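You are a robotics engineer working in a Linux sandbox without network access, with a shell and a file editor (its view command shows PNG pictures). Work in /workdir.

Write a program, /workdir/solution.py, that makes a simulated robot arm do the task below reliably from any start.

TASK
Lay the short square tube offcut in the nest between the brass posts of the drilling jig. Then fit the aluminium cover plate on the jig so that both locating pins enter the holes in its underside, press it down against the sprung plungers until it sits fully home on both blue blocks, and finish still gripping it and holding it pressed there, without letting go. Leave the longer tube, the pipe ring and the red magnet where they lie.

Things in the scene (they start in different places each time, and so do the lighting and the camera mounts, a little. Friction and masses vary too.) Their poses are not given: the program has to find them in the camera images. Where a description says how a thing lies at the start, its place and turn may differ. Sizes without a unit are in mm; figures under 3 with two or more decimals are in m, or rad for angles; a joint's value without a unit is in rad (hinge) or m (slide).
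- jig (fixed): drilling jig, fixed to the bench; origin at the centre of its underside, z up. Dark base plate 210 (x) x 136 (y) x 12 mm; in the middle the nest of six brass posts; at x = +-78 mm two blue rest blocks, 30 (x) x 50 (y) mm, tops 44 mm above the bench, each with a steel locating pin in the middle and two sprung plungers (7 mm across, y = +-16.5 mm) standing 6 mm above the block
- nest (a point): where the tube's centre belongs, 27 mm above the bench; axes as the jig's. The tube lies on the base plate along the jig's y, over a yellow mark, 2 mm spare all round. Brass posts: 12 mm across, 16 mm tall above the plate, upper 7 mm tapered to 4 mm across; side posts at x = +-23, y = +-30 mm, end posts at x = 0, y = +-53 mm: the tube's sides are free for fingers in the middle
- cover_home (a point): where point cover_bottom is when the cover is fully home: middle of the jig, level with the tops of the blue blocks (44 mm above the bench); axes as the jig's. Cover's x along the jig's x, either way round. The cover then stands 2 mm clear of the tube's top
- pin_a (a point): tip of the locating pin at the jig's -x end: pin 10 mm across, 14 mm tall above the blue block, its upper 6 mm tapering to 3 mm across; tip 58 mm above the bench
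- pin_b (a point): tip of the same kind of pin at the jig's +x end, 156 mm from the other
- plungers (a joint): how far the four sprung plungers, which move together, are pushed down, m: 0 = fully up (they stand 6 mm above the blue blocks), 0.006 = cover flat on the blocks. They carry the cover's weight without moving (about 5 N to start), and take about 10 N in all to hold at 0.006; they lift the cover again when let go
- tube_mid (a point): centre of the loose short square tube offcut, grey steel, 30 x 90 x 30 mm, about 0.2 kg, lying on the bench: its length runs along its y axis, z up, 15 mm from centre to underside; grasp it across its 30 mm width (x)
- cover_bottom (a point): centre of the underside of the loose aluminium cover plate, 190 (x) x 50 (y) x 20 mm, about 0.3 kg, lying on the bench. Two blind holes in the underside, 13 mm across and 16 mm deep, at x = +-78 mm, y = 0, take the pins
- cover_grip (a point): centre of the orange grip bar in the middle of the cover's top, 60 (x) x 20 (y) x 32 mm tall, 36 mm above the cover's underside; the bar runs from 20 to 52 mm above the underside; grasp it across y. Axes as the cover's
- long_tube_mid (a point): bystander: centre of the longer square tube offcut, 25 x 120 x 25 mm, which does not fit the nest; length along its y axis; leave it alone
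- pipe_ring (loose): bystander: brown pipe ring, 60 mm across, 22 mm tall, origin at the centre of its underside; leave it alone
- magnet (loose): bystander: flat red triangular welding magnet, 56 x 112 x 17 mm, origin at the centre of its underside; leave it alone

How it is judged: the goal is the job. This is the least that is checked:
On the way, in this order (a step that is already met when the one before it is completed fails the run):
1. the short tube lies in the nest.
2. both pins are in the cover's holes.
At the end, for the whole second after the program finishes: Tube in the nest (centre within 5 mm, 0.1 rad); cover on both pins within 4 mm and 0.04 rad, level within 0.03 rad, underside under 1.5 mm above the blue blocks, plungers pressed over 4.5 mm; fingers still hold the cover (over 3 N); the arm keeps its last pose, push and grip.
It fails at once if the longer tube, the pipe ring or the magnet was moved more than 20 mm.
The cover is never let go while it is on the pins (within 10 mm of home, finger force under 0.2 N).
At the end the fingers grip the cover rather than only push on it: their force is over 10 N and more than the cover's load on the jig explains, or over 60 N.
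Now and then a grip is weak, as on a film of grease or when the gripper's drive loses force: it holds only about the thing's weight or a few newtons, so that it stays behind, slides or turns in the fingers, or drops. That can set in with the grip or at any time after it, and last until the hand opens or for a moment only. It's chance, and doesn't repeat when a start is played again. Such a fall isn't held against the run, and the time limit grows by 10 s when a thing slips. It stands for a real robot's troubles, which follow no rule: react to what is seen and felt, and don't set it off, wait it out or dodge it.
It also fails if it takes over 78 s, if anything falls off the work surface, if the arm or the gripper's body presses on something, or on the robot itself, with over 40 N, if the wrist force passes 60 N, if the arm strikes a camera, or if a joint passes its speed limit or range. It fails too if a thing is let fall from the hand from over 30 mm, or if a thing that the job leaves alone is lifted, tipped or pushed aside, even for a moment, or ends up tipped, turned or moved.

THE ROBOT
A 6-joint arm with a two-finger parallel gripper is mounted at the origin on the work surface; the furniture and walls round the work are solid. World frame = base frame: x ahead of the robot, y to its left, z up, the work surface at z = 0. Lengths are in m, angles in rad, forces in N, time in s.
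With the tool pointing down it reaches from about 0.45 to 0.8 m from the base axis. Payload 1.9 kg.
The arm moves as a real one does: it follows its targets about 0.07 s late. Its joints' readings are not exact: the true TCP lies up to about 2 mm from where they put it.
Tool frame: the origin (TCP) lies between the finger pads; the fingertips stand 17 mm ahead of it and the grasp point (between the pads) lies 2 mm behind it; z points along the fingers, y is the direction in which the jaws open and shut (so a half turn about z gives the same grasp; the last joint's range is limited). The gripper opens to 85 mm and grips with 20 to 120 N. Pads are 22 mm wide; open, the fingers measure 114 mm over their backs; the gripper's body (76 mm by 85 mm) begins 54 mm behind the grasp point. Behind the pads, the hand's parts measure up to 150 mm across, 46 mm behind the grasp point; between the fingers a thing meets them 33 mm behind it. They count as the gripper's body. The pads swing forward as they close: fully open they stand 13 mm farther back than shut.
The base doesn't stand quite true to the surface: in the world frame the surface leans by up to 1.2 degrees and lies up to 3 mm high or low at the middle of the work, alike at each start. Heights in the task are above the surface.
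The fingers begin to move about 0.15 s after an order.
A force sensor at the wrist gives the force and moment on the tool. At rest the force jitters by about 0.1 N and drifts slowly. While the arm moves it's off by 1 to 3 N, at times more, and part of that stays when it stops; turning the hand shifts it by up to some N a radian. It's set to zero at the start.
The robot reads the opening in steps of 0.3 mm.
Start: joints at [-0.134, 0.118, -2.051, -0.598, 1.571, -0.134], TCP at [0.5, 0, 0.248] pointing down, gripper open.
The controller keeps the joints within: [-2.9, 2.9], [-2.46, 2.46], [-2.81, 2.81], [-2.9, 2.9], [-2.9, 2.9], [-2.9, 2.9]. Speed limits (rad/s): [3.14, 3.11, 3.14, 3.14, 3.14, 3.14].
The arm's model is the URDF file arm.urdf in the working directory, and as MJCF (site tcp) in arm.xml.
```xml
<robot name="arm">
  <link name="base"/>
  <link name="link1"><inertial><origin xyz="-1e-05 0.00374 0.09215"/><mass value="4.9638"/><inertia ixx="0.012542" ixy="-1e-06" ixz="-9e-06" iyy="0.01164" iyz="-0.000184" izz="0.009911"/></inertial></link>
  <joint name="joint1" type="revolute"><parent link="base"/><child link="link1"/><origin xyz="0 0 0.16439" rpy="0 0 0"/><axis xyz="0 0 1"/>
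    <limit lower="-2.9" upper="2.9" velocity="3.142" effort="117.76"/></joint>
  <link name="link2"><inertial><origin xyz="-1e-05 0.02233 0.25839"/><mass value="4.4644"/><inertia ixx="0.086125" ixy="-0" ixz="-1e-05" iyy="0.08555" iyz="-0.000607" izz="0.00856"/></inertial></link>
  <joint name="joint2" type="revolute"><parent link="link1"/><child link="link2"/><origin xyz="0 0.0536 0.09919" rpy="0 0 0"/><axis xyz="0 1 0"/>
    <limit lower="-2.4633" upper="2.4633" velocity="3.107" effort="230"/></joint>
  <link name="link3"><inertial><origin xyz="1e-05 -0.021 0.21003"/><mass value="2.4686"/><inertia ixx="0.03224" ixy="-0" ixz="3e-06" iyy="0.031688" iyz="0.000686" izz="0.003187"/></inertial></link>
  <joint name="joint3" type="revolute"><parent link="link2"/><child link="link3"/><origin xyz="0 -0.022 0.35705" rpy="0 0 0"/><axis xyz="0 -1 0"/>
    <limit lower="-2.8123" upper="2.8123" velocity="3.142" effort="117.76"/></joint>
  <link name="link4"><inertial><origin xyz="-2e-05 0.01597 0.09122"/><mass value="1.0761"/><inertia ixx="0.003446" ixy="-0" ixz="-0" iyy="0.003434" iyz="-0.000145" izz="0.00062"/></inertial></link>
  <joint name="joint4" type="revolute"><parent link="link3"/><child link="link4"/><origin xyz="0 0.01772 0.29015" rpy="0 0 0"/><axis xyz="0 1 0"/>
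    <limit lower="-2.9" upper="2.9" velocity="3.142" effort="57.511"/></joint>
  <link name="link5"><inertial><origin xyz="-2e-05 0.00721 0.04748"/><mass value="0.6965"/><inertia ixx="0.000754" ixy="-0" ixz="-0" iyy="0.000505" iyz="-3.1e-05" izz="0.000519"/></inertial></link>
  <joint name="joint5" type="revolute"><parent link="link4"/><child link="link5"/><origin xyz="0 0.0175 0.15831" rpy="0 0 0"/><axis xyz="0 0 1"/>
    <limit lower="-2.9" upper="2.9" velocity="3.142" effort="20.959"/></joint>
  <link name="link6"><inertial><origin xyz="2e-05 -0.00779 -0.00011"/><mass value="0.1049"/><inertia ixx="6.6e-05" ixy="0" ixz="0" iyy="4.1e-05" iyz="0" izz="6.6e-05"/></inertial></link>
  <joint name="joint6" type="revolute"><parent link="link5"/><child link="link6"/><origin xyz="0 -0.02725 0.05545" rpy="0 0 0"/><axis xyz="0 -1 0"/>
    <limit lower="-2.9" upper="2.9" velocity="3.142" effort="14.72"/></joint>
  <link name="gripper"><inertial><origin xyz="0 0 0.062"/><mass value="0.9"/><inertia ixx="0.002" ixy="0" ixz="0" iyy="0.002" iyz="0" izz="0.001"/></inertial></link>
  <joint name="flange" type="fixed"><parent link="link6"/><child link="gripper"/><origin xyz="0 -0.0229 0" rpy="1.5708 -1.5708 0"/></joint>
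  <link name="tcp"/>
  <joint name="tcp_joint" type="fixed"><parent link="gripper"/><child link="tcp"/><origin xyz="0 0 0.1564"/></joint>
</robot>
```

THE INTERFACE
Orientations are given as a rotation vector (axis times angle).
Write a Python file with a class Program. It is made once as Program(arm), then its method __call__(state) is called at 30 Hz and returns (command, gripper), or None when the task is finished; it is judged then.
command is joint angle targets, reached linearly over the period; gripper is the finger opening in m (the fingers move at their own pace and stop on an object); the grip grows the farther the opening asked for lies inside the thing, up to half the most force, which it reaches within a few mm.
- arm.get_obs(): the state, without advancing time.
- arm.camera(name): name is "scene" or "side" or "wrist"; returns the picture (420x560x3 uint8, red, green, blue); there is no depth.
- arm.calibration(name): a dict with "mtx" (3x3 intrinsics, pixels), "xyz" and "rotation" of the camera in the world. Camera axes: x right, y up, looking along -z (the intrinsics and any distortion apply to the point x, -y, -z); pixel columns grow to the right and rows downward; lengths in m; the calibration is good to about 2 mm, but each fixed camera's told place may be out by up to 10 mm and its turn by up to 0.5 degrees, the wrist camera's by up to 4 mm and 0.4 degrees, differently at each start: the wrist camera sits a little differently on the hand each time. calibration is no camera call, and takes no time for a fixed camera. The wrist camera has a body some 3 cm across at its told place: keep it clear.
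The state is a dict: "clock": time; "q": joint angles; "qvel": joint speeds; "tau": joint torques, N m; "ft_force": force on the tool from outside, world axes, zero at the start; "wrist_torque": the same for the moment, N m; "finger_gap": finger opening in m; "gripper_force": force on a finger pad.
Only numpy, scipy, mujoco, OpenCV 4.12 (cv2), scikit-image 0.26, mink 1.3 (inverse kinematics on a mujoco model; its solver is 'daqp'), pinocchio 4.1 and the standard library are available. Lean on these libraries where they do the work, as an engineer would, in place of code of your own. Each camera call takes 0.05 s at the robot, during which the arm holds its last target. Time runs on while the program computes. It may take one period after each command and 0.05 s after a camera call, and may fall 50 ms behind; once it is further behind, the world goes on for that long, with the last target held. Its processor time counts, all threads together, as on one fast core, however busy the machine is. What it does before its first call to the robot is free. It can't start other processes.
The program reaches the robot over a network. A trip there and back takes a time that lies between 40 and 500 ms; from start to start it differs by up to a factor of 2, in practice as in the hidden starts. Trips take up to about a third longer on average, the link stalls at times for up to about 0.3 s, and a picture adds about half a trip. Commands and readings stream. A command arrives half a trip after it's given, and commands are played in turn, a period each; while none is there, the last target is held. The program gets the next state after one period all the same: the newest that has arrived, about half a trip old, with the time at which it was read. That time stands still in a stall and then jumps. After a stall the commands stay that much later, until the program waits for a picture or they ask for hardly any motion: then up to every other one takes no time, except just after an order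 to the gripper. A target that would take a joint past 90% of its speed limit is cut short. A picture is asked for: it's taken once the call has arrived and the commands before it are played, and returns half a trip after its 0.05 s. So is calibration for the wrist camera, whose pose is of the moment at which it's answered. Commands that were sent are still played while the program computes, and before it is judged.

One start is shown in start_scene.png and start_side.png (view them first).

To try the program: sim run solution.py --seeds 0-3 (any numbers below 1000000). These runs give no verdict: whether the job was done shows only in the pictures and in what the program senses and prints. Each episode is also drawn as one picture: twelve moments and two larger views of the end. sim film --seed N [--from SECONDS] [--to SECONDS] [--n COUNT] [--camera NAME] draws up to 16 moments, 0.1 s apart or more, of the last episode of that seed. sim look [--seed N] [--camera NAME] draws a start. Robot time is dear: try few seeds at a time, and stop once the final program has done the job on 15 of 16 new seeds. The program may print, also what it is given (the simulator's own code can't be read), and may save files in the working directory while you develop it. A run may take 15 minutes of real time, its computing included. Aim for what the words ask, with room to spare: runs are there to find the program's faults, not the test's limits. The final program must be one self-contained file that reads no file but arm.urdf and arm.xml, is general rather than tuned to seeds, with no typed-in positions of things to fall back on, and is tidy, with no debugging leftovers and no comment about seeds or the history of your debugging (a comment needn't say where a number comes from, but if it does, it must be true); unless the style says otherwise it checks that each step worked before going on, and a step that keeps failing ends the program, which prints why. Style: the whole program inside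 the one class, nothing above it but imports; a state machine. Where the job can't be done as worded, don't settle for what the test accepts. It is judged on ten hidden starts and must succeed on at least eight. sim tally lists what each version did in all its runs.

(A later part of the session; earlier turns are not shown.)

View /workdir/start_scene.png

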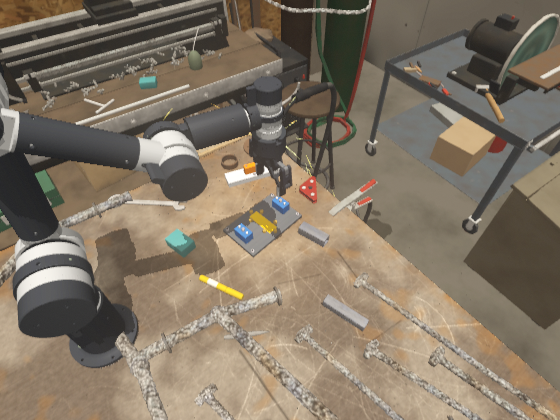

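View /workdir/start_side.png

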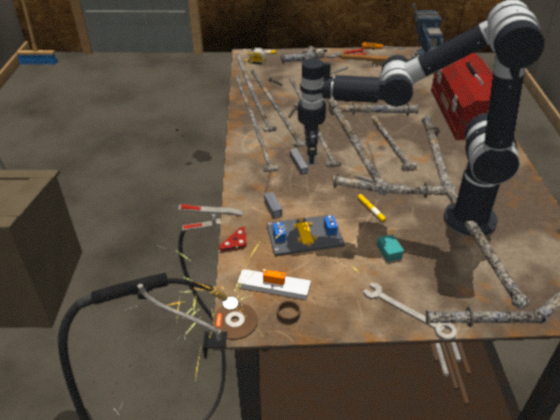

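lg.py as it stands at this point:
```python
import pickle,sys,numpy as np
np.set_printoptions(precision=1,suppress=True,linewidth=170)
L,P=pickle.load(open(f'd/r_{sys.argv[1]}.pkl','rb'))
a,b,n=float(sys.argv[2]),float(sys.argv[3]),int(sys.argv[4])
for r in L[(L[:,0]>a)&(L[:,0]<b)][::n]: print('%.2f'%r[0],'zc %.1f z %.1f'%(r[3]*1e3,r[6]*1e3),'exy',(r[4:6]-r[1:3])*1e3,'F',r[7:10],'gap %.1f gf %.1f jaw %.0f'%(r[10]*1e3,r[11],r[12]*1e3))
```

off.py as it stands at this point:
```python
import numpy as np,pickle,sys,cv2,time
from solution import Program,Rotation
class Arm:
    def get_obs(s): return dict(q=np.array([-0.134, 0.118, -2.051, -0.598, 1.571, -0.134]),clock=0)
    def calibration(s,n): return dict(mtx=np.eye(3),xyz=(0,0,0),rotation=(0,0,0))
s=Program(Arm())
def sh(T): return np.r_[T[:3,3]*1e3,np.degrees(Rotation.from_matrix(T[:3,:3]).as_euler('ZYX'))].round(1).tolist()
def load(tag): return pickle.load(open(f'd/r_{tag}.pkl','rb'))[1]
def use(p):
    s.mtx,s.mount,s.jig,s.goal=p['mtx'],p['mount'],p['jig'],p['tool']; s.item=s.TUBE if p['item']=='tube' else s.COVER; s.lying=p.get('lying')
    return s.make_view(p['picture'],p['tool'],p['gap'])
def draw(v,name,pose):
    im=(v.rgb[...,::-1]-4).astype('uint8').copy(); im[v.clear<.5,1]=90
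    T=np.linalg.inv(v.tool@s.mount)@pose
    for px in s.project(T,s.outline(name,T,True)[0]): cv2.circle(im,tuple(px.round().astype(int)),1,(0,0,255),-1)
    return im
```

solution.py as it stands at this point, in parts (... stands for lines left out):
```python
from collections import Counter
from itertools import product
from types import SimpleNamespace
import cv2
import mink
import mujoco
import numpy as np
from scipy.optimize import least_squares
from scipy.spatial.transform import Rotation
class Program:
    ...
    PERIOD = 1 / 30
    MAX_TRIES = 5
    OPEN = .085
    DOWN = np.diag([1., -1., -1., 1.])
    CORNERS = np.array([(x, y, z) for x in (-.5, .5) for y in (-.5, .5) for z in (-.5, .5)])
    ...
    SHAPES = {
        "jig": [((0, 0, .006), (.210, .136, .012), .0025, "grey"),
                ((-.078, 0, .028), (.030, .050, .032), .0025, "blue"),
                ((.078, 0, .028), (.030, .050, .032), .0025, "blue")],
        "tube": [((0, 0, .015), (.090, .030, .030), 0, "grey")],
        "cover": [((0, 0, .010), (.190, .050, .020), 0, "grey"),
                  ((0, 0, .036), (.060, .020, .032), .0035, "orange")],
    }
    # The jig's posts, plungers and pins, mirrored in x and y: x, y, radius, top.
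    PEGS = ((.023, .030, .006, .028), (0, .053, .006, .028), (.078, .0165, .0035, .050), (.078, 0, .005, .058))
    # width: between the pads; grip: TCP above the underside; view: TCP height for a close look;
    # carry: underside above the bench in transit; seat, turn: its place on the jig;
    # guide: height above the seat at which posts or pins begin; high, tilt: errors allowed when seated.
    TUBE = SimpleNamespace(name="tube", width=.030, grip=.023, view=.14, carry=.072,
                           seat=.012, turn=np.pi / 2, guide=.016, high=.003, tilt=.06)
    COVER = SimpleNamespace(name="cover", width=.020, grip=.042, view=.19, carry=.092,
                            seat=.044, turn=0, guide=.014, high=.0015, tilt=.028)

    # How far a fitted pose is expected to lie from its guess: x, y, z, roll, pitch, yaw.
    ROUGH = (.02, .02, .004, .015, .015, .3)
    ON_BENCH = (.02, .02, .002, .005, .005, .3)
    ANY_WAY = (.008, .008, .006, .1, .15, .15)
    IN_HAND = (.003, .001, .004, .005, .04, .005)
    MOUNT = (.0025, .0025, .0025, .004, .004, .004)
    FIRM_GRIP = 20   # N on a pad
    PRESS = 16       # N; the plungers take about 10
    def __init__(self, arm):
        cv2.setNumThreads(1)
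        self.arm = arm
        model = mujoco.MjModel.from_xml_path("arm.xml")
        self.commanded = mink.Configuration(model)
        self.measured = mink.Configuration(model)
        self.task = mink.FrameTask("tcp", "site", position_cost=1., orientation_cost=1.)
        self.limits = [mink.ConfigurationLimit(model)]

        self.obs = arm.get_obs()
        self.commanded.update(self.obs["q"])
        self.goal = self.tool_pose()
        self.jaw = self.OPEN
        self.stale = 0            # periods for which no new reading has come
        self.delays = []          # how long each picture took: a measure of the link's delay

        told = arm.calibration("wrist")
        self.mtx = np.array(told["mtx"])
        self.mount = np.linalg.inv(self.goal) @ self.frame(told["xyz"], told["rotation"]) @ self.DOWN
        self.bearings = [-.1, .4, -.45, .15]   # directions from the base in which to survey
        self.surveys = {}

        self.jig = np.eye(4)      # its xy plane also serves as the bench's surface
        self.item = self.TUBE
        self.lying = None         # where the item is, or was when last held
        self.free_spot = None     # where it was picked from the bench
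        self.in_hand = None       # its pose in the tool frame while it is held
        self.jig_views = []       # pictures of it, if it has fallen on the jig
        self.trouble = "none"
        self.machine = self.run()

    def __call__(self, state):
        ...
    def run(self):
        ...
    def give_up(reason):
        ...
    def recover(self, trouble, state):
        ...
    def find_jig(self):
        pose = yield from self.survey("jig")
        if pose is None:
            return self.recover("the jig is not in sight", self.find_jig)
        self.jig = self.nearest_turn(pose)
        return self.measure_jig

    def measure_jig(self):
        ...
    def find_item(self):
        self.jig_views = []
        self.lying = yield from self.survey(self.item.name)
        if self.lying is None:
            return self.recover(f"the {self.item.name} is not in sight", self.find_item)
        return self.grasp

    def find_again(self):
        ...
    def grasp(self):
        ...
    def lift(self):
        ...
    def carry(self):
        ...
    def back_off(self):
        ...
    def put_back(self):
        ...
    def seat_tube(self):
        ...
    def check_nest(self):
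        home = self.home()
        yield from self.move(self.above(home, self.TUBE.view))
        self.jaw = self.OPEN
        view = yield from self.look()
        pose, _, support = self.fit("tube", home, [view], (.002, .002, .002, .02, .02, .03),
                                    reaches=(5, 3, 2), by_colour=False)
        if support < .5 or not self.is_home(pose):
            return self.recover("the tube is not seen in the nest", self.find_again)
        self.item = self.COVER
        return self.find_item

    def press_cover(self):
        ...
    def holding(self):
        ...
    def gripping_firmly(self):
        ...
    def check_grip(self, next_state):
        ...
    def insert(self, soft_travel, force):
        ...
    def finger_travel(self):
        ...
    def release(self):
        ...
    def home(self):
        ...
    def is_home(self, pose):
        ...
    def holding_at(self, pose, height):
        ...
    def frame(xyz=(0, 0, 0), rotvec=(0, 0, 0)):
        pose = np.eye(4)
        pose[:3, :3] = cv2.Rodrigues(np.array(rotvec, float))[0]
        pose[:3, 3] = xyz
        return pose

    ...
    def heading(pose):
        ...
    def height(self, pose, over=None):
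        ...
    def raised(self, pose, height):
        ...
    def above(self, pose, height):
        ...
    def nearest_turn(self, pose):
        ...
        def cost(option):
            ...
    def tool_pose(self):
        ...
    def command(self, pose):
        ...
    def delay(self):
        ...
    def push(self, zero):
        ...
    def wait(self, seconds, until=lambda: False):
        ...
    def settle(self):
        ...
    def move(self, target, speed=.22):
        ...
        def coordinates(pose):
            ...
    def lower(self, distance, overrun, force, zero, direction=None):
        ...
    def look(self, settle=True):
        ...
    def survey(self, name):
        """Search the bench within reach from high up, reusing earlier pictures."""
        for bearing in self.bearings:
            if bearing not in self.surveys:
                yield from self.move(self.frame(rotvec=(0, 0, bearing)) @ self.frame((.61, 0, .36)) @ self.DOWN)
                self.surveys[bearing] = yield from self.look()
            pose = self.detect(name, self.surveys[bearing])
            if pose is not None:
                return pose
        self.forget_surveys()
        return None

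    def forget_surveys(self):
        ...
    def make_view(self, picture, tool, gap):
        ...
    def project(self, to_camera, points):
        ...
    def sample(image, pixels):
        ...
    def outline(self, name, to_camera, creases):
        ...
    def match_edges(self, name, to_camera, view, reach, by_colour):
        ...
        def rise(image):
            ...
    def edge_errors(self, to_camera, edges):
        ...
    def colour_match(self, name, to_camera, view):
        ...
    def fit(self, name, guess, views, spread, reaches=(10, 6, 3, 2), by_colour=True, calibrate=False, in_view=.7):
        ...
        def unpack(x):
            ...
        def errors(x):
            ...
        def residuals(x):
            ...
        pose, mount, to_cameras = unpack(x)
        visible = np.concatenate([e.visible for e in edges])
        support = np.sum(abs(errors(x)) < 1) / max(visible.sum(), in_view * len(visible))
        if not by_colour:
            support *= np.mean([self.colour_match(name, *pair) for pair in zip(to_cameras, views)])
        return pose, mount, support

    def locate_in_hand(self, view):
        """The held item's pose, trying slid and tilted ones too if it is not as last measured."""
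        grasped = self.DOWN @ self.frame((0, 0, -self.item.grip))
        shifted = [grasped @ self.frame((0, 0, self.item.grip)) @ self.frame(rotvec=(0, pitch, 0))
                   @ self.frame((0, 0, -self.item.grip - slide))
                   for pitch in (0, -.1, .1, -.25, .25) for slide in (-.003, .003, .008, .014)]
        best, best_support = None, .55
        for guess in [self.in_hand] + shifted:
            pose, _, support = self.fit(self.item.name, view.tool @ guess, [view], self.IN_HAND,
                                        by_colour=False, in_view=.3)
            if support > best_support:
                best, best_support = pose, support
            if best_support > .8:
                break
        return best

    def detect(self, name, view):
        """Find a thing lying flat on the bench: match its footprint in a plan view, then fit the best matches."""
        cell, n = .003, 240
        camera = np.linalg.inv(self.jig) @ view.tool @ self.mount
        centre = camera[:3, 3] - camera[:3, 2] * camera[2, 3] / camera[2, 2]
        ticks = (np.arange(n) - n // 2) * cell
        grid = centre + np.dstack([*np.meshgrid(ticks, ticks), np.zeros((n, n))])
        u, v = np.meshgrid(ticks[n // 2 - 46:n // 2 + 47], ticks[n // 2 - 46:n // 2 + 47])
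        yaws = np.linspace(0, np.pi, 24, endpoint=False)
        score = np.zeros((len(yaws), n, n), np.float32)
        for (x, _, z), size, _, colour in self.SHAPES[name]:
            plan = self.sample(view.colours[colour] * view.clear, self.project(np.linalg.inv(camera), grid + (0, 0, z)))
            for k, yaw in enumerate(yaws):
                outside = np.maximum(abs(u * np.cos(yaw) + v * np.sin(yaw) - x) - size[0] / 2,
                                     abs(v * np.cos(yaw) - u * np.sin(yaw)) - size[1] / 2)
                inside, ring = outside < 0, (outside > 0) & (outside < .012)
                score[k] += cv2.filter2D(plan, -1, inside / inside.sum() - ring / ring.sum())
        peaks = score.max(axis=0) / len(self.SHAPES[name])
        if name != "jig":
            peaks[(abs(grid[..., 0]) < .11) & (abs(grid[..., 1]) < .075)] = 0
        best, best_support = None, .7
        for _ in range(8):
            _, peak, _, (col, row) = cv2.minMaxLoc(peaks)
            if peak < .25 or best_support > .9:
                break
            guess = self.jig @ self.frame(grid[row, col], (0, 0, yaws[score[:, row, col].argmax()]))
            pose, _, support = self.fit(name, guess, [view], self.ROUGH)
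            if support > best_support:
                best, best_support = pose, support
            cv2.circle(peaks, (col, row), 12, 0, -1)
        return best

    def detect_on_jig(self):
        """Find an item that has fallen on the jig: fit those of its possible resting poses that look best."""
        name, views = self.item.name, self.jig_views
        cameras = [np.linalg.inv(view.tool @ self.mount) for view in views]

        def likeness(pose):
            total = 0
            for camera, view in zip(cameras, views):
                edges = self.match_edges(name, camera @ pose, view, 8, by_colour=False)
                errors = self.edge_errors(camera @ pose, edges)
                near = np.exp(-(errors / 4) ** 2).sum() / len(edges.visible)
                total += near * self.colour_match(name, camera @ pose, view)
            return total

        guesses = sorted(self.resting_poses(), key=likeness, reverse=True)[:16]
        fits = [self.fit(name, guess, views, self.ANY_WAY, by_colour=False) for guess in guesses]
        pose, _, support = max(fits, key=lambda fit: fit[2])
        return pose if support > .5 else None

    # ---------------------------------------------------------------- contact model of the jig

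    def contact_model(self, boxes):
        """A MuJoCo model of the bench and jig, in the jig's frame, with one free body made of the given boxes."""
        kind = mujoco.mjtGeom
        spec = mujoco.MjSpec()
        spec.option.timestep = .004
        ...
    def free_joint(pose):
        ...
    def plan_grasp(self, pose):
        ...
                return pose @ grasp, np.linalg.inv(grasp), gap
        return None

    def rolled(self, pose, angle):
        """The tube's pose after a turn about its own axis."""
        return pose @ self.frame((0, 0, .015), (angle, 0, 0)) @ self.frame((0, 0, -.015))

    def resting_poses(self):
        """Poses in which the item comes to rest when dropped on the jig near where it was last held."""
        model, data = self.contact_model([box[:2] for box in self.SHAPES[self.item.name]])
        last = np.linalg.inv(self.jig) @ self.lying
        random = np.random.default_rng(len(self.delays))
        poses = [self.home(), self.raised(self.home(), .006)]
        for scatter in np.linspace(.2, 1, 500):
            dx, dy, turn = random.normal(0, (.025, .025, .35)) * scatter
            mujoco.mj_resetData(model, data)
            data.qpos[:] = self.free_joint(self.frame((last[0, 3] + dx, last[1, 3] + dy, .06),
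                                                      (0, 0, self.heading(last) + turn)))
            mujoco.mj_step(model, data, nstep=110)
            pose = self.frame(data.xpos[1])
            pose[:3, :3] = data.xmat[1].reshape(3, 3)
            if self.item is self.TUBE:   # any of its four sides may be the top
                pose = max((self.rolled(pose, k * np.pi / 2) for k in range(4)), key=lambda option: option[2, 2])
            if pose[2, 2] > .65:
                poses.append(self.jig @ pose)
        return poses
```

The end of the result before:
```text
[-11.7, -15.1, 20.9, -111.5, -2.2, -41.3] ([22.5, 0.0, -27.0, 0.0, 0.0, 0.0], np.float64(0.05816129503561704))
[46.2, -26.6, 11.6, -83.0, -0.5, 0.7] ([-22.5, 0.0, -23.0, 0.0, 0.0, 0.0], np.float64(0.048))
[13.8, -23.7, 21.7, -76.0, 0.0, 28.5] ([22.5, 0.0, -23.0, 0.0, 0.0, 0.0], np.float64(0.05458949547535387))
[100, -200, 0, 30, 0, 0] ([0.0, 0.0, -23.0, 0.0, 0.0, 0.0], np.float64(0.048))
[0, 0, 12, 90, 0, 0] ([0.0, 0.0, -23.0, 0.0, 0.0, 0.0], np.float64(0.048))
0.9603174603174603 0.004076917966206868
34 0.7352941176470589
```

```bash
cd /workdir; (cat solution.py dev_tail.py; echo "    DROP=dict(tube=[.1,.06,.03],cover=[0])") > dev.py; sim run dev.py --seeds 6-7;  (cat solution.py dev_tail.py; echo "    DROP=dict(tube=[0],cover=[.2,.13])") > dev.py; sim run dev.py --seeds 8-9
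```

```text
seed 6: ran (69.37 s, 1.67 s of it while the program computed)
  peaks (forces smoothed over 0.04 s; joint_speed as a share of its limit): {'wrist_N': 17.66, 'joint_speed': 0.73}
  printed:
      tag 195843
      8.1 measure_jig jig 0.94 [483.7, 21.8, -1.5, -4.3, -0.6, -0.6] mount [-1.3, -0.1, 5.5, -0.2, 0.2, 0.2]
      10.1 grasp tube 0.99 [666.5, -120.4, 0.7, -76.0, -0.9, 0.8]
      15.0 lift sup 0.97 n 1 hand [-0.5, 0.1, -23.0, 0.1, 0.1, -0.0]
      DROP tube 0.1
    17.4 s: the tube slipped out of the hand; going to find_again
       on jig [49.1, -31.5, 11.6, -81.6, -0.6, 0.8] last [65.4, -32.1, 70.7, -84.2, 0.1, -0.1]
      23.4 grasp tube 0.81 [530.1, -13.0, 11.1, -86.0, -0.9, 1.8]
       plan [-15.0, 0.0, -23.0, 0.0, 0.0, 0.0] 0.048
      30.8 lift sup 0.90 n 1 hand [-16.7, 0.1, -23.9, 0.0, 1.3, -0.0]
    30.8 s: the tube is off centre in the hand; going to put_back
      37.5 grasp tube 0.99 [669.1, -121.9, 0.7, -75.3, -0.9, 0.7]
      42.4 lift sup 0.95 n 1 hand [-0.5, 0.0, -23.6, 0.0, 0.6, -0.0]
      45.1 carry sup 0.90 n 1 hand [-0.7, 0.1, -24.5, 0.1, 0.3, -0.0]
      52.1 check_nest tube 0.91 home [0.5, 1.2, -1.3, 0.3, 0.3, 0.0]
      56.1 grasp cover 1.00 [530.0, 339.1, -4.3, -5.9, -0.7, -0.3]
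      60.9 lift sup 0.86 n 1 hand [-0.4, -0.2, -42.4, 0.1, -0.6, 0.0]
      63.5 carry sup 0.86 n 1 hand [-0.4, -0.2, -42.3, 0.2, -0.5, 0.1]
      67.8 press_cover sup 0.86 n 1 hand [-0.5, -0.1, -42.4, 0.1, -0.3, 0.1] home [0.7, -0.1, -0.1, 0.1, -0.5, 0.1]
    Done: the tube is in the nest and the cover is held pressed home.
      end 195843 F [-4.4  0.8 17. ] grip 63.3 delay 0.22
seed 7: ran (58.59 s, 4.07 s of it while the program computed)
  peaks (forces smoothed over 0.04 s; joint_speed as a share of its limit): {'wrist_N': 4.78, 'joint_speed': 0.71}
  printed:
      tag 162424
      8.0 measure_jig jig 0.95 [507.0, -5.7, -0.2, -9.1, -0.7, -0.5] mount [1.2, 0.4, 2.8, -0.4, 0.1, 0.3]
      13.2 grasp tube 1.00 [498.7, -152.9, 0.0, 78.0, 0.5, -0.8]
      17.9 lift sup 1.00 n 1 hand [-0.6, -0.0, -23.1, 0.1, -0.0, 0.1]
      DROP tube 0.06
    19.8 s: the tube slipped out of the hand; going to find_again
       on jig None last [8.5, -40.9, 69.6, 89.1, -0.1, 0.3]
    33.0 s: the tube is not in sight; going to find_item
    40.4 s: the tube is not in sight; going to find_item
    48.4 s: the tube is not in sight; going to find_item
    57.1 s: the tube is not in sight; going to find_item
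    Giving up: find_item (tube) was tried 5 times; last trouble: the tube is not in sight.
      end 162424 F [-0.1 -0.3 -0.2] grip 0.0 delay 0.22
seed 6 drawn, picture: /workdir/pics/film_13_6.png
seed 7 drawn, picture: /workdir/pics/film_13_7.png
2 run
seed 8: ran (75.79 s, 4.84 s of it while the program computed)
  peaks (forces smoothed over 0.04 s; joint_speed as a share of its limit): {'wrist_N': 8.54, 'joint_speed': 0.71}
  printed:
      tag 164665
      8.9 measure_jig jig 0.95 [504.2, 63.7, -1.7, 9.7, -0.5, -0.8] mount [1.4, -0.5, 3.2, -0.3, -0.0, 0.2]
      10.9 grasp tube 0.99 [659.9, -121.5, 0.7, -112.9, -0.6, 1.1]
      16.1 lift sup 0.98 n 1 hand [-0.1, 0.2, -22.7, 0.0, 0.2, 0.1]
      18.5 carry sup 0.91 n 1 hand [-0.2, 0.2, -22.8, 0.0, 0.3, 0.0]
      25.8 check_nest tube 0.94 home [0.3, 1.3, -1.4, 0.0, -0.1, 0.2]
      27.8 grasp cover 1.00 [613.7, 204.4, -1.4, -17.6, -1.0, -0.6]
      32.9 lift sup 0.86 n 1 hand [-0.3, 0.2, -48.3, 0.1, -0.3, -0.0]
      DROP cover 0.13
    35.2 s: the cover slipped out of the hand; going to find_again
       on jig None last [80.5, 65.6, 87.4, -15.9, 0.1, -0.3]
    48.9 s: the cover is not in sight; going to find_item
    56.8 s: the cover is not in sight; going to find_item
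    65.2 s: the cover is not in sight; going to find_item
    74.2 s: the cover is not in sight; going to find_item
    Giving up: find_item (cover) was tried 5 times; last trouble: the cover is not in sight.
      end 164665 F [ 0.2 -0.2 -0.1] grip 0.0 delay 0.28
seed 9: stopped at 78.00 s: out of time (78.0 s, 4.28 s of it while the program computed)
  peaks (forces smoothed over 0.04 s; joint_speed as a share of its limit): {'wrist_N': 6.15, 'joint_speed': 0.7}
  printed:
      tag 171481
      9.3 measure_jig jig 0.93 [526.9, 36.0, -0.3, 9.7, -0.6, -0.8] mount [-1.8, -0.2, 3.0, -0.4, 0.1, -0.1]
      11.3 grasp tube 1.00 [635.8, -102.6, 0.7, -113.6, -0.5, 0.8]
      17.1 lift sup 0.97 n 1 hand [-0.2, 0.3, -22.9, 0.1, 0.2, 0.0]
      19.4 carry sup 0.92 n 1 hand [-0.7, 0.5, -24.9, 0.2, -0.1, 0.0]
      29.4 check_nest tube 0.73 home [2.2, -0.3, 2.5, -0.0, -0.8, -0.2]
      31.4 grasp cover 0.99 [573.5, 254.5, -2.4, -21.5, -1.0, -0.4]
      37.8 lift sup 0.87 n 1 hand [-0.4, 0.1, -42.2, 0.2, -0.2, 0.1]
      DROP cover 0.13
    40.5 s: the cover slipped out of the hand; going to find_again
       on jig None last [54.0, 107.8, 90.4, -16.6, 0.1, -0.2]
    54.9 s: the cover is not in sight; going to find_item
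    63.2 s: the cover is not in sight; going to find_item
    72.1 s: the cover is not in sight; going to find_item
seed 8 drawn, picture: /workdir/pics/film_15_8.png
seed 9 drawn, picture: /workdir/pics/film_15_9.png
2 run
```

```bash
cd /workdir; python -c "
import pickle,cv2,numpy as np
O=[]
for t in (162424,164665,171481):
    P=pickle.load(open(f'd/r_{t}.pkl','rb'))[1]
    a=[p for p in P if p['state']=='find_again'][:2]
    b=[p for p in P if p['state']=='check_nest'] or [P[0]]
    O.append(np.hstack([p['picture'][...,::-1] for p in a+b[:1]]))
cv2.imwrite('m.png',np.vstack(O))"; python lg.py 164665 29 32.5 3; python lg.py 171481 19 28 5
```

View /workdir/m.png

```text
29.02 zc 68.5 z 69.2 exy [-0.1 -1.1] F [ 0.  -0.   0.1] gap 38.1 gf 0.0 jaw 38
29.12 zc 67.0 z 69.4 exy [-0.1 -0.6] F [-0.4  0.3 -0.1] gap 38.1 gf 0.0 jaw 38
29.22 zc 65.6 z 70.1 exy [ 0.5 -0.1] F [-0.6  0.5  0. ] gap 38.1 gf 0.0 jaw 38
29.32 zc 64.1 z 69.9 exy [0.9 0.2] F [-0.   0.4  0.1] gap 38.1 gf 0.0 jaw 38
29.42 zc 62.6 z 67.8 exy [0.7 0.2] F [-0.3  0.1 -0.1] gap 38.1 gf 0.0 jaw 38
29.52 zc 61.1 z 65.5 exy [0.2 0.1] F [-0.4  0.  -0.3] gap 38.1 gf 0.0 jaw 38
29.62 zc 59.6 z 63.6 exy [0.  0.1] F [-0.3  0.1 -0. ] gap 38.1 gf 0.0 jaw 38
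29.72 zc 58.1 z 61.9 exy [-0.   0.1] F [-0.2  0.4  0.2] gap 38.1 gf 0.0 jaw 38
29.82 zc 56.6 z 60.1 exy [-0.1  0.1] F [-0.1 -0.2 -0.1] gap 38.1 gf 0.0 jaw 38
29.91 zc 55.1 z 58.8 exy [-0.1  0.2] F [-0.2  0.2  0.1] gap 38.1 gf 0.0 jaw 38
30.01 zc 53.6 z 57.3 exy [-0.1  0.2] F [-0.3  0.1  0.3] gap 38.1 gf 0.0 jaw 38
30.12 zc 52.1 z 55.6 exy [-0.2  0.2] F [-0.2  0.4  0.2] gap 38.1 gf 0.0 jaw 38
30.21 zc 50.6 z 54.2 exy [-0.2  0.2] F [-0.3  0.2  0.2] gap 38.1 gf 0.0 jaw 38
30.32 zc 49.1 z 52.5 exy [-0.3  0.2] F [-0.5  0.1  0.3] gap 38.1 gf 0.0 jaw 38
30.43 zc 47.6 z 50.8 exy [-0.4  0.2] F [-0.2  0.3  0.2] gap 38.1 gf 0.0 jaw 38
30.52 zc 46.1 z 49.4 exy [-0.5  0.2] F [-0.3  0.4 -0.2] gap 38.1 gf 0.0 jaw 38
30.62 zc 44.6 z 47.8 exy [-0.6  0.2] F [-0.1  0.3  0.1] gap 38.1 gf 0.0 jaw 38
30.72 zc 43.1 z 46.2 exy [-0.7  0.3] F [ 0.1  0.2 -0. ] gap 38.1 gf 0.0 jaw 38
30.82 zc 41.6 z 44.7 exy [-0.8  0.2] F [-0.2  0.4 -0.3] gap 38.1 gf 0.0 jaw 38
30.92 zc 40.6 z 43.1 exy [-0.9  0.2] F [-0.1  0.2  0.1] gap 38.1 gf 0.0 jaw 38
31.02 zc 40.6 z 41.5 exy [-1.   0.2] F [-0.4  0.1 -0.2] gap 38.1 gf 0.0 jaw 38
31.12 zc 40.6 z 39.9 exy [-1.   0.2] F [-0.1  0.2 -0. ] gap 38.1 gf 0.0 jaw 38
31.23 zc 40.6 z 39.8 exy [-0.8  0.3] F [-0.3  0.3  0.2] gap 38.1 gf 0.0 jaw 0
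31.32 zc 40.6 z 40.0 exy [-0.5  0.3] F [-0.2 -0.   0. ] gap 38.1 gf 0.0 jaw 0
31.40 zc 40.6 z 40.0 exy [-0.4  0.4] F [-0.3  0.1  0.1] gap 38.1 gf 0.0 jaw 0
31.50 zc 40.6 z 40.1 exy [-0.4  0.4] F [-0.   0.2 -0.1] gap 36.7 gf 0.0 jaw 0
31.62 zc 40.6 z 40.3 exy [-0.2  0.4] F [1.8 1.  4.1] gap 19.0 gf 60.1 jaw 0
31.72 zc 40.6 z 40.3 exy [-0.1  0.4] F [-0.4  0.4 -1.1] gap 19.0 gf 60.6 jaw 0
31.82 zc 42.2 z 40.3 exy [-0.1  0.4] F [-0.   0.2 -1.5] gap 19.0 gf 60.5 jaw 0
31.92 zc 47.2 z 40.3 exy [-0.   0.3] F [-0.   0.2 -1.5] gap 19.0 gf 60.6 jaw 0
32.02 zc 54.3 z 40.3 exy [0.  0.2] F [ 0.1  0.2 -2. ] gap 19.0 gf 60.5 jaw 0
32.11 zc 60.9 z 42.4 exy [0.2 0.2] F [-0.3 -0.1 -3.9] gap 19.0 gf 60.4 jaw 0
32.23 zc 64.8 z 50.7 exy [0.6 0.2] F [ 0.  -0.3 -2.4] gap 19.0 gf 60.4 jaw 0
32.30 zc 65.6 z 57.7 exy [1.1 0.3] F [ 0.4 -0.7 -2.4] gap 19.0 gf 60.3 jaw 0
32.42 zc 65.6 z 65.9 exy [1.5 0.4] F [-0.5 -0.2 -1.6] gap 19.6 gf 22.1 jaw 0
Traceback (most recent call last):
  File "<string>", line 5, in <module>
    P=pickle.load(open(f'd/r_{t}.pkl','rb'))[1]
                  ~~~~^^^^^^^^^^^^^^^^^^^^^
FileNotFoundError: [Errno 2] No such file or directory: 'd/r_171481.pkl'
Traceback (most recent call last):
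  File "/workdir/lg.py", line 3, in <module>
    L,P=pickle.load(open(f'd/r_{sys.argv[1]}.pkl','rb'))
                    ~~~~^^^^^^^^^^^^^^^^^^^^^^^^^^^^^^^
FileNotFoundError: [Errno 2] No such file or directory: 'd/r_171481.pkl'
```

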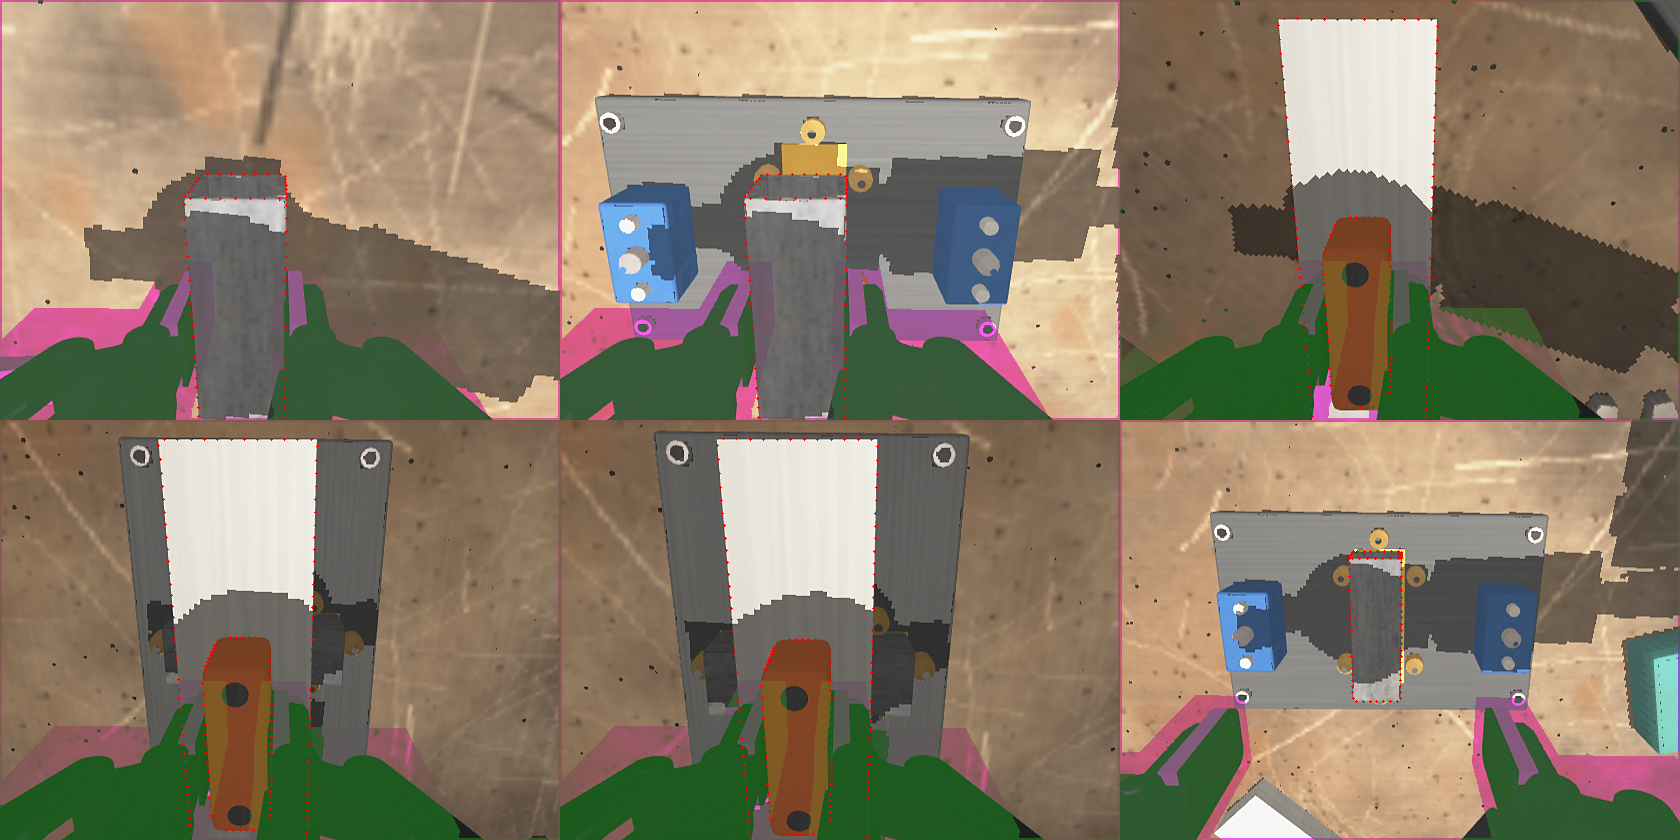

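```bash
cd /workdir; cat >> off.py <<'E'
def load(tag):
    import glob
    return [pickle.load(open(f,'rb')) for f in sorted(glob.glob(f'd/p_{tag}_*.pkl'))]
E
python -c "
from off import *
O=[]
for t in (162424,164665,171481):
    P=load(t)
    a=[p for p in P if p['state']=='find_again'][:2]
    b=[p for p in P if p['state']=='check_nest'] or [P[0]]
    O.append(np.hstack([p['picture'][...,::-1] for p in a+b[:1]]))
cv2.imwrite('m.png',np.vstack(O))"; python lg.py 164665 32.3 33.2 1
```

View /workdir/m.png

```text
32.34 zc 65.6 z 61.1 exy [1.3 0.4] F [ 0.8  0.5 -2.1] gap 19.0 gf 60.3 jaw 0
32.38 zc 65.6 z 63.8 exy [1.4 0.4] F [-0.1 -0.1 -1.2] gap 19.6 gf 25.7 jaw 0
32.42 zc 65.6 z 65.9 exy [1.5 0.4] F [-0.5 -0.2 -1.6] gap 19.6 gf 22.1 jaw 0
32.45 zc 65.6 z 66.7 exy [1.5 0.4] F [-0.1  0.1 -1.4] gap 19.6 gf 19.9 jaw 0
32.48 zc 65.6 z 67.2 exy [1.4 0.4] F [-0.3  0.3 -2.6] gap 18.8 gf 64.8 jaw 0
32.52 zc 65.6 z 67.4 exy [1.3 0.4] F [-0.4  0.2 -2.5] gap 18.8 gf 64.8 jaw 0
32.55 zc 65.6 z 67.3 exy [1.3 0.4] F [-0.2  0.2 -2.9] gap 18.8 gf 64.8 jaw 0
32.58 zc 65.6 z 66.5 exy [0.4 0.2] F [-0.   0.4 -2.9] gap 18.8 gf 64.8 jaw 0
32.90 zc 66.1 z 66.5 exy [0.4 0.1] F [-0.2 -0.  -2.6] gap 18.8 gf 64.8 jaw 0
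32.93 zc 67.1 z 66.5 exy [0.4 0.1] F [-0.3  0.1 -2.7] gap 18.8 gf 64.8 jaw 0
32.96 zc 69.0 z 66.5 exy [0.4 0.1] F [-0.3  0.1 -2.7] gap 18.8 gf 64.8 jaw 0
32.99 zc 71.7 z 66.5 exy [0.4 0.1] F [-0.4  0.1 -2.6] gap 18.8 gf 64.8 jaw 0
33.04 zc 75.2 z 66.4 exy [0.4 0. ] F [-0.2  0.1 -2.6] gap 18.8 gf 64.8 jaw 0
33.08 zc 79.6 z 66.4 exy [ 0.4 -0. ] F [-0.2  0.3 -2.6] gap 18.8 gf 64.8 jaw 0
33.09 zc 84.6 z 66.4 exy [ 0.4 -0.1] F [-0.   0.3 -2.5] gap 18.8 gf 64.8 jaw 0
33.13 zc 90.2 z 66.1 exy [ 0.3 -0.2] F [-0.1  0.4 -2.1] gap 18.8 gf 64.8 jaw 0
33.16 zc 96.1 z 65.9 exy [-0.  -0.4] F [ 0.1  0.2 -3.4] gap 18.8 gf 64.8 jaw 0
```

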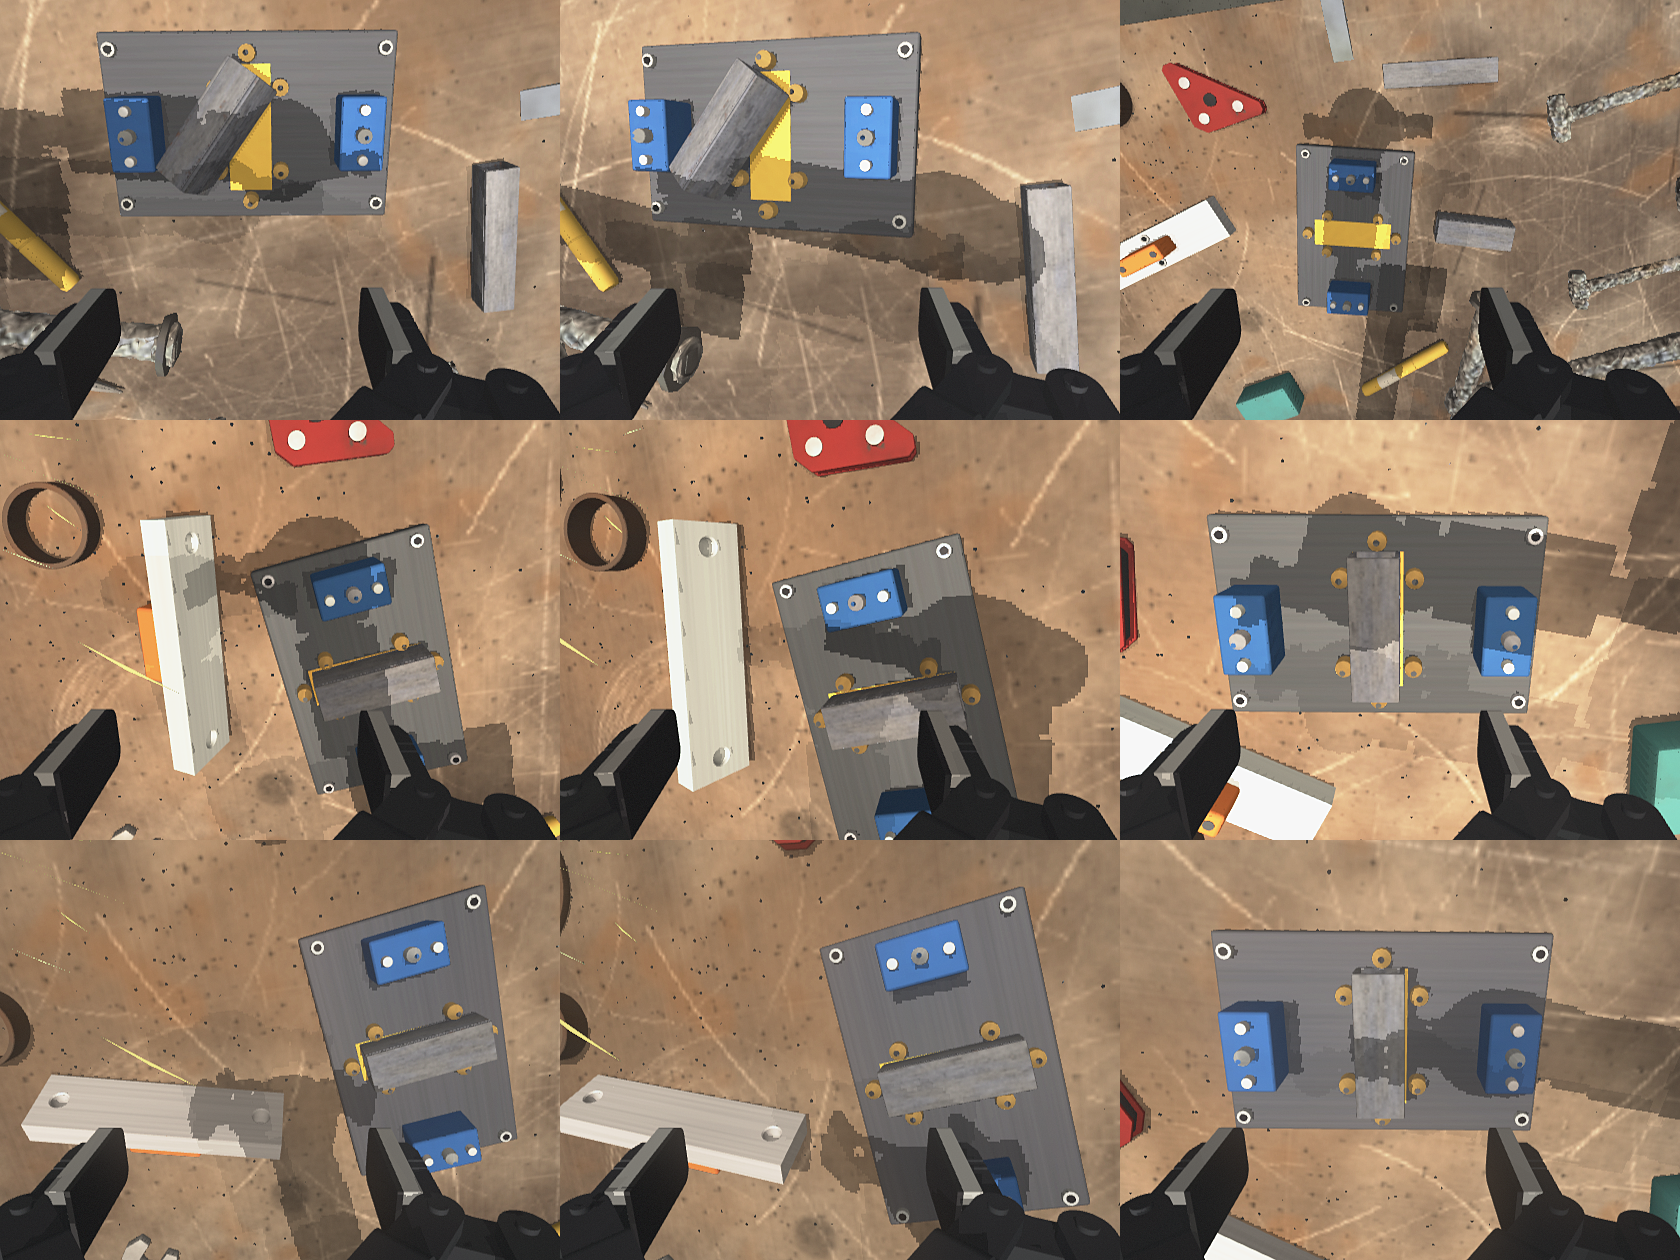

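```bash
cd /workdir; python - <<'E'
s=open('solution.py').read()
def rep(a,b):
    global s
    assert s.count(a)==1,a
    s=s.replace(a,b)
def between(a,b,new):
    global s
    i=s.index(a); j=s.index(b,i) if b else len(s)
    s=s[:i]+new+s[j:]
rep("high=.003,","high=.0045,")
rep('''return self.recover("the jig is not in sight", self.find_jig)''','''return self.give_up("the jig is nowhere to be seen")''')
rep('''return self.recover(f"the {self.item.name} is not in sight", self.find_item)''','''return self.give_up(f"the {self.item.name} is nowhere to be seen, or does not lie the right way up")''')
rep('''                return pose
        self.forget_surveys()
        return None''','''                return pose
        return None''')
between('''        pose, _, support = self.fit("tube", home''','''            return self.recover("the tube is not seen''','''        guesses = [home @ self.frame((x, y, 0)) for x, y in product((0, -.0015, .0015), repeat=2)]
        pose = self.best_fit(guesses, [view], self.IN_NEST, reaches=(3, 2))
        if pose is None or not self.is_home(pose):
''')
rep("    MOUNT =","    IN_NEST = (.001, .001, .001, .01, .01, .02)\n    MOUNT =")
between("        best, best_support = None, .55","    def detect(self",'''        return self.best_fit([view.tool @ guess for guess in [self.in_hand] + shifted], [view], self.IN_HAND, in_view=.3)

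''')
rep("    def locate_in_hand",'''    def best_fit(self, guesses, views, spread, **options):
        """The best supported of the item's fits from several guesses; None if all are poor."""
        best, best_support = None, .5
        for guess in guesses:
            pose, _, support = self.fit(self.item.name, guess, views, spread, by_colour=False, **options)
            if support > best_support:
                best, best_support = pose, support
            if best_support > .83:
                break
        return best

    def locate_in_hand''')
between("        guesses = sorted(self.resting_poses()","    # ---------------------------------------------------------------- contact",'''        poses = [self.home(), self.raised(self.home(), .006)] + self.resting_poses([self.lying], 600, .04)
        poses = sorted(poses, key=likeness, reverse=True)[:12]
        poses = sorted(poses + self.resting_poses(poses, 30, .008), key=likeness, reverse=True)[:20]
        return self.best_fit(poses, views, self.ANY_WAY)

''')
between("    def resting_poses","            mujoco.mj_step",'''    def resting_poses(self, starts, count, scatter):
        """Poses in which the item comes to rest when dropped on the jig, `count` times near each start."""
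        model, data = self.contact_model([box[:2] for box in self.SHAPES[self.item.name]])
        poses = []
        for start, _ in product(starts, range(count)):
            start = np.linalg.inv(self.jig) @ start
            dx, dy, turn = self.random.normal(0, scatter, 3) * (1, 1, 13)
            mujoco.mj_resetData(model, data)
            data.qpos[:] = self.free_joint(self.frame(start[:3, 3] + (dx, dy, .01), (0, 0, turn))
                                           @ self.frame(rotvec=Rotation.from_matrix(start[:3, :3]).as_rotvec()))
''')
rep('''        self.trouble = "none"
''','''        self.trouble = "none"
        self.random = np.random.default_rng(0)
''')
rep("self.resting_poses([self.lying], 600, .04)","self.resting_poses([over_jig], 600, .04)")
rep("        poses = [self.home(), self.raised(self.home(), .006)] +","        over_jig = self.raised(self.lying, .05 - self.height(self.lying))\n        poses = [self.home(), self.raised(self.home(), .006)] +")
open('solution.py','w').write(s)
E
cat > t6.py <<'E'
from off import *
import glob
O=[]
for t in (162424,195843):
    P=[p for p in load(t) if p['state']=='find_again'][:2]
    V=[use(p) for p in P]; s.jig_views=V
    for k in range(4):
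        t0=time.time(); r=s.detect_on_jig(); print(t,r is not None and (sh(np.linalg.inv(s.jig)@r),round(s.fit('tube',r,V,s.ANY_WAY,by_colour=False)[2],2),s.plan_grasp(r) is not None),time.time()-t0)
    if r is not None: O+=[draw(v,'tube',r) for v in V]
for f in glob.glob('d/r_*')+['171481']:
    P=pickle.load(open(f,'rb'))[1] if f[0]=='d' else load(f)
    for p in P:
        if p.get('state')=='check_nest':
            v=use(p); h=s.home(); from itertools import product
            r=s.best_fit([h @ s.frame((x, y, 0)) for x, y in product((0, -.0015, .0015), repeat=2)],[v],s.IN_NEST,reaches=(3,2))
            print(f,sh(np.linalg.inv(h)@r),round(s.fit('tube',r,[v],s.IN_NEST,reaches=(2,),by_colour=False)[2],2))
            if '177378' in f or '171481' in f: O.append(draw(v,'tube',r))
while len(O)%3:O.append(O[0]*0)
cv2.imwrite('m.png',np.vstack([np.hstack(O[k:k+3]) for k in range(0,len(O),3)]))
E
python t6.py
```

View /workdir/m.png

```text
162424 ([-15.9, -2.3, 21.3, 54.3, 3.0, -28.9], np.float64(0.77), True) 2.2978084087371826
162424 ([-32.3, 9.6, 25.7, 54.3, 3.3, 55.9], np.float64(0.77), True) 2.2726457118988037
162424 ([-15.9, -2.3, 21.4, 54.3, 2.9, -28.7], np.float64(0.79), True) 2.3100030422210693
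162424 ([-16.0, -2.3, 21.3, 54.3, 3.1, -28.6], np.float64(0.79), True) 2.169064521789551
195843 ([49.1, -31.5, 11.7, -81.6, -0.7, 0.8], np.float64(0.87), True) 1.8149888515472412
195843 ([49.1, -31.5, 11.6, -81.7, -0.6, 0.8], np.float64(0.84), True) 1.7332961559295654
195843 ([49.1, -31.5, 11.6, -81.6, -0.6, 0.8], np.float64(0.87), True) 1.7034921646118164
195843 ([49.1, -31.5, 11.6, -81.6, -0.6, 0.8], np.float64(0.83), True) 1.7086942195892334
d/r_186194.pkl [1.0, 0.5, -1.5, 1.7, -0.1, 0.4] 0.91
d/r_195843.pkl [0.6, 1.2, -0.8, 0.2, 0.1, 0.1] 0.89
d/r_195290.pkl [0.4, 1.2, -0.7, -0.2, -0.0, 0.3] 0.9
d/r_164665.pkl [0.4, 1.2, -1.0, 0.1, -0.1, 0.2] 0.95
d/r_171394.pkl [0.3, 0.9, -0.9, -0.0, -0.0, -0.1] 0.89
d/r_177378.pkl [0.3, 1.1, -1.1, 0.6, -0.1, 0.1] 0.86
171481 [1.1, 1.0, -1.1, 0.4, -0.0, 0.1] 0.92
```

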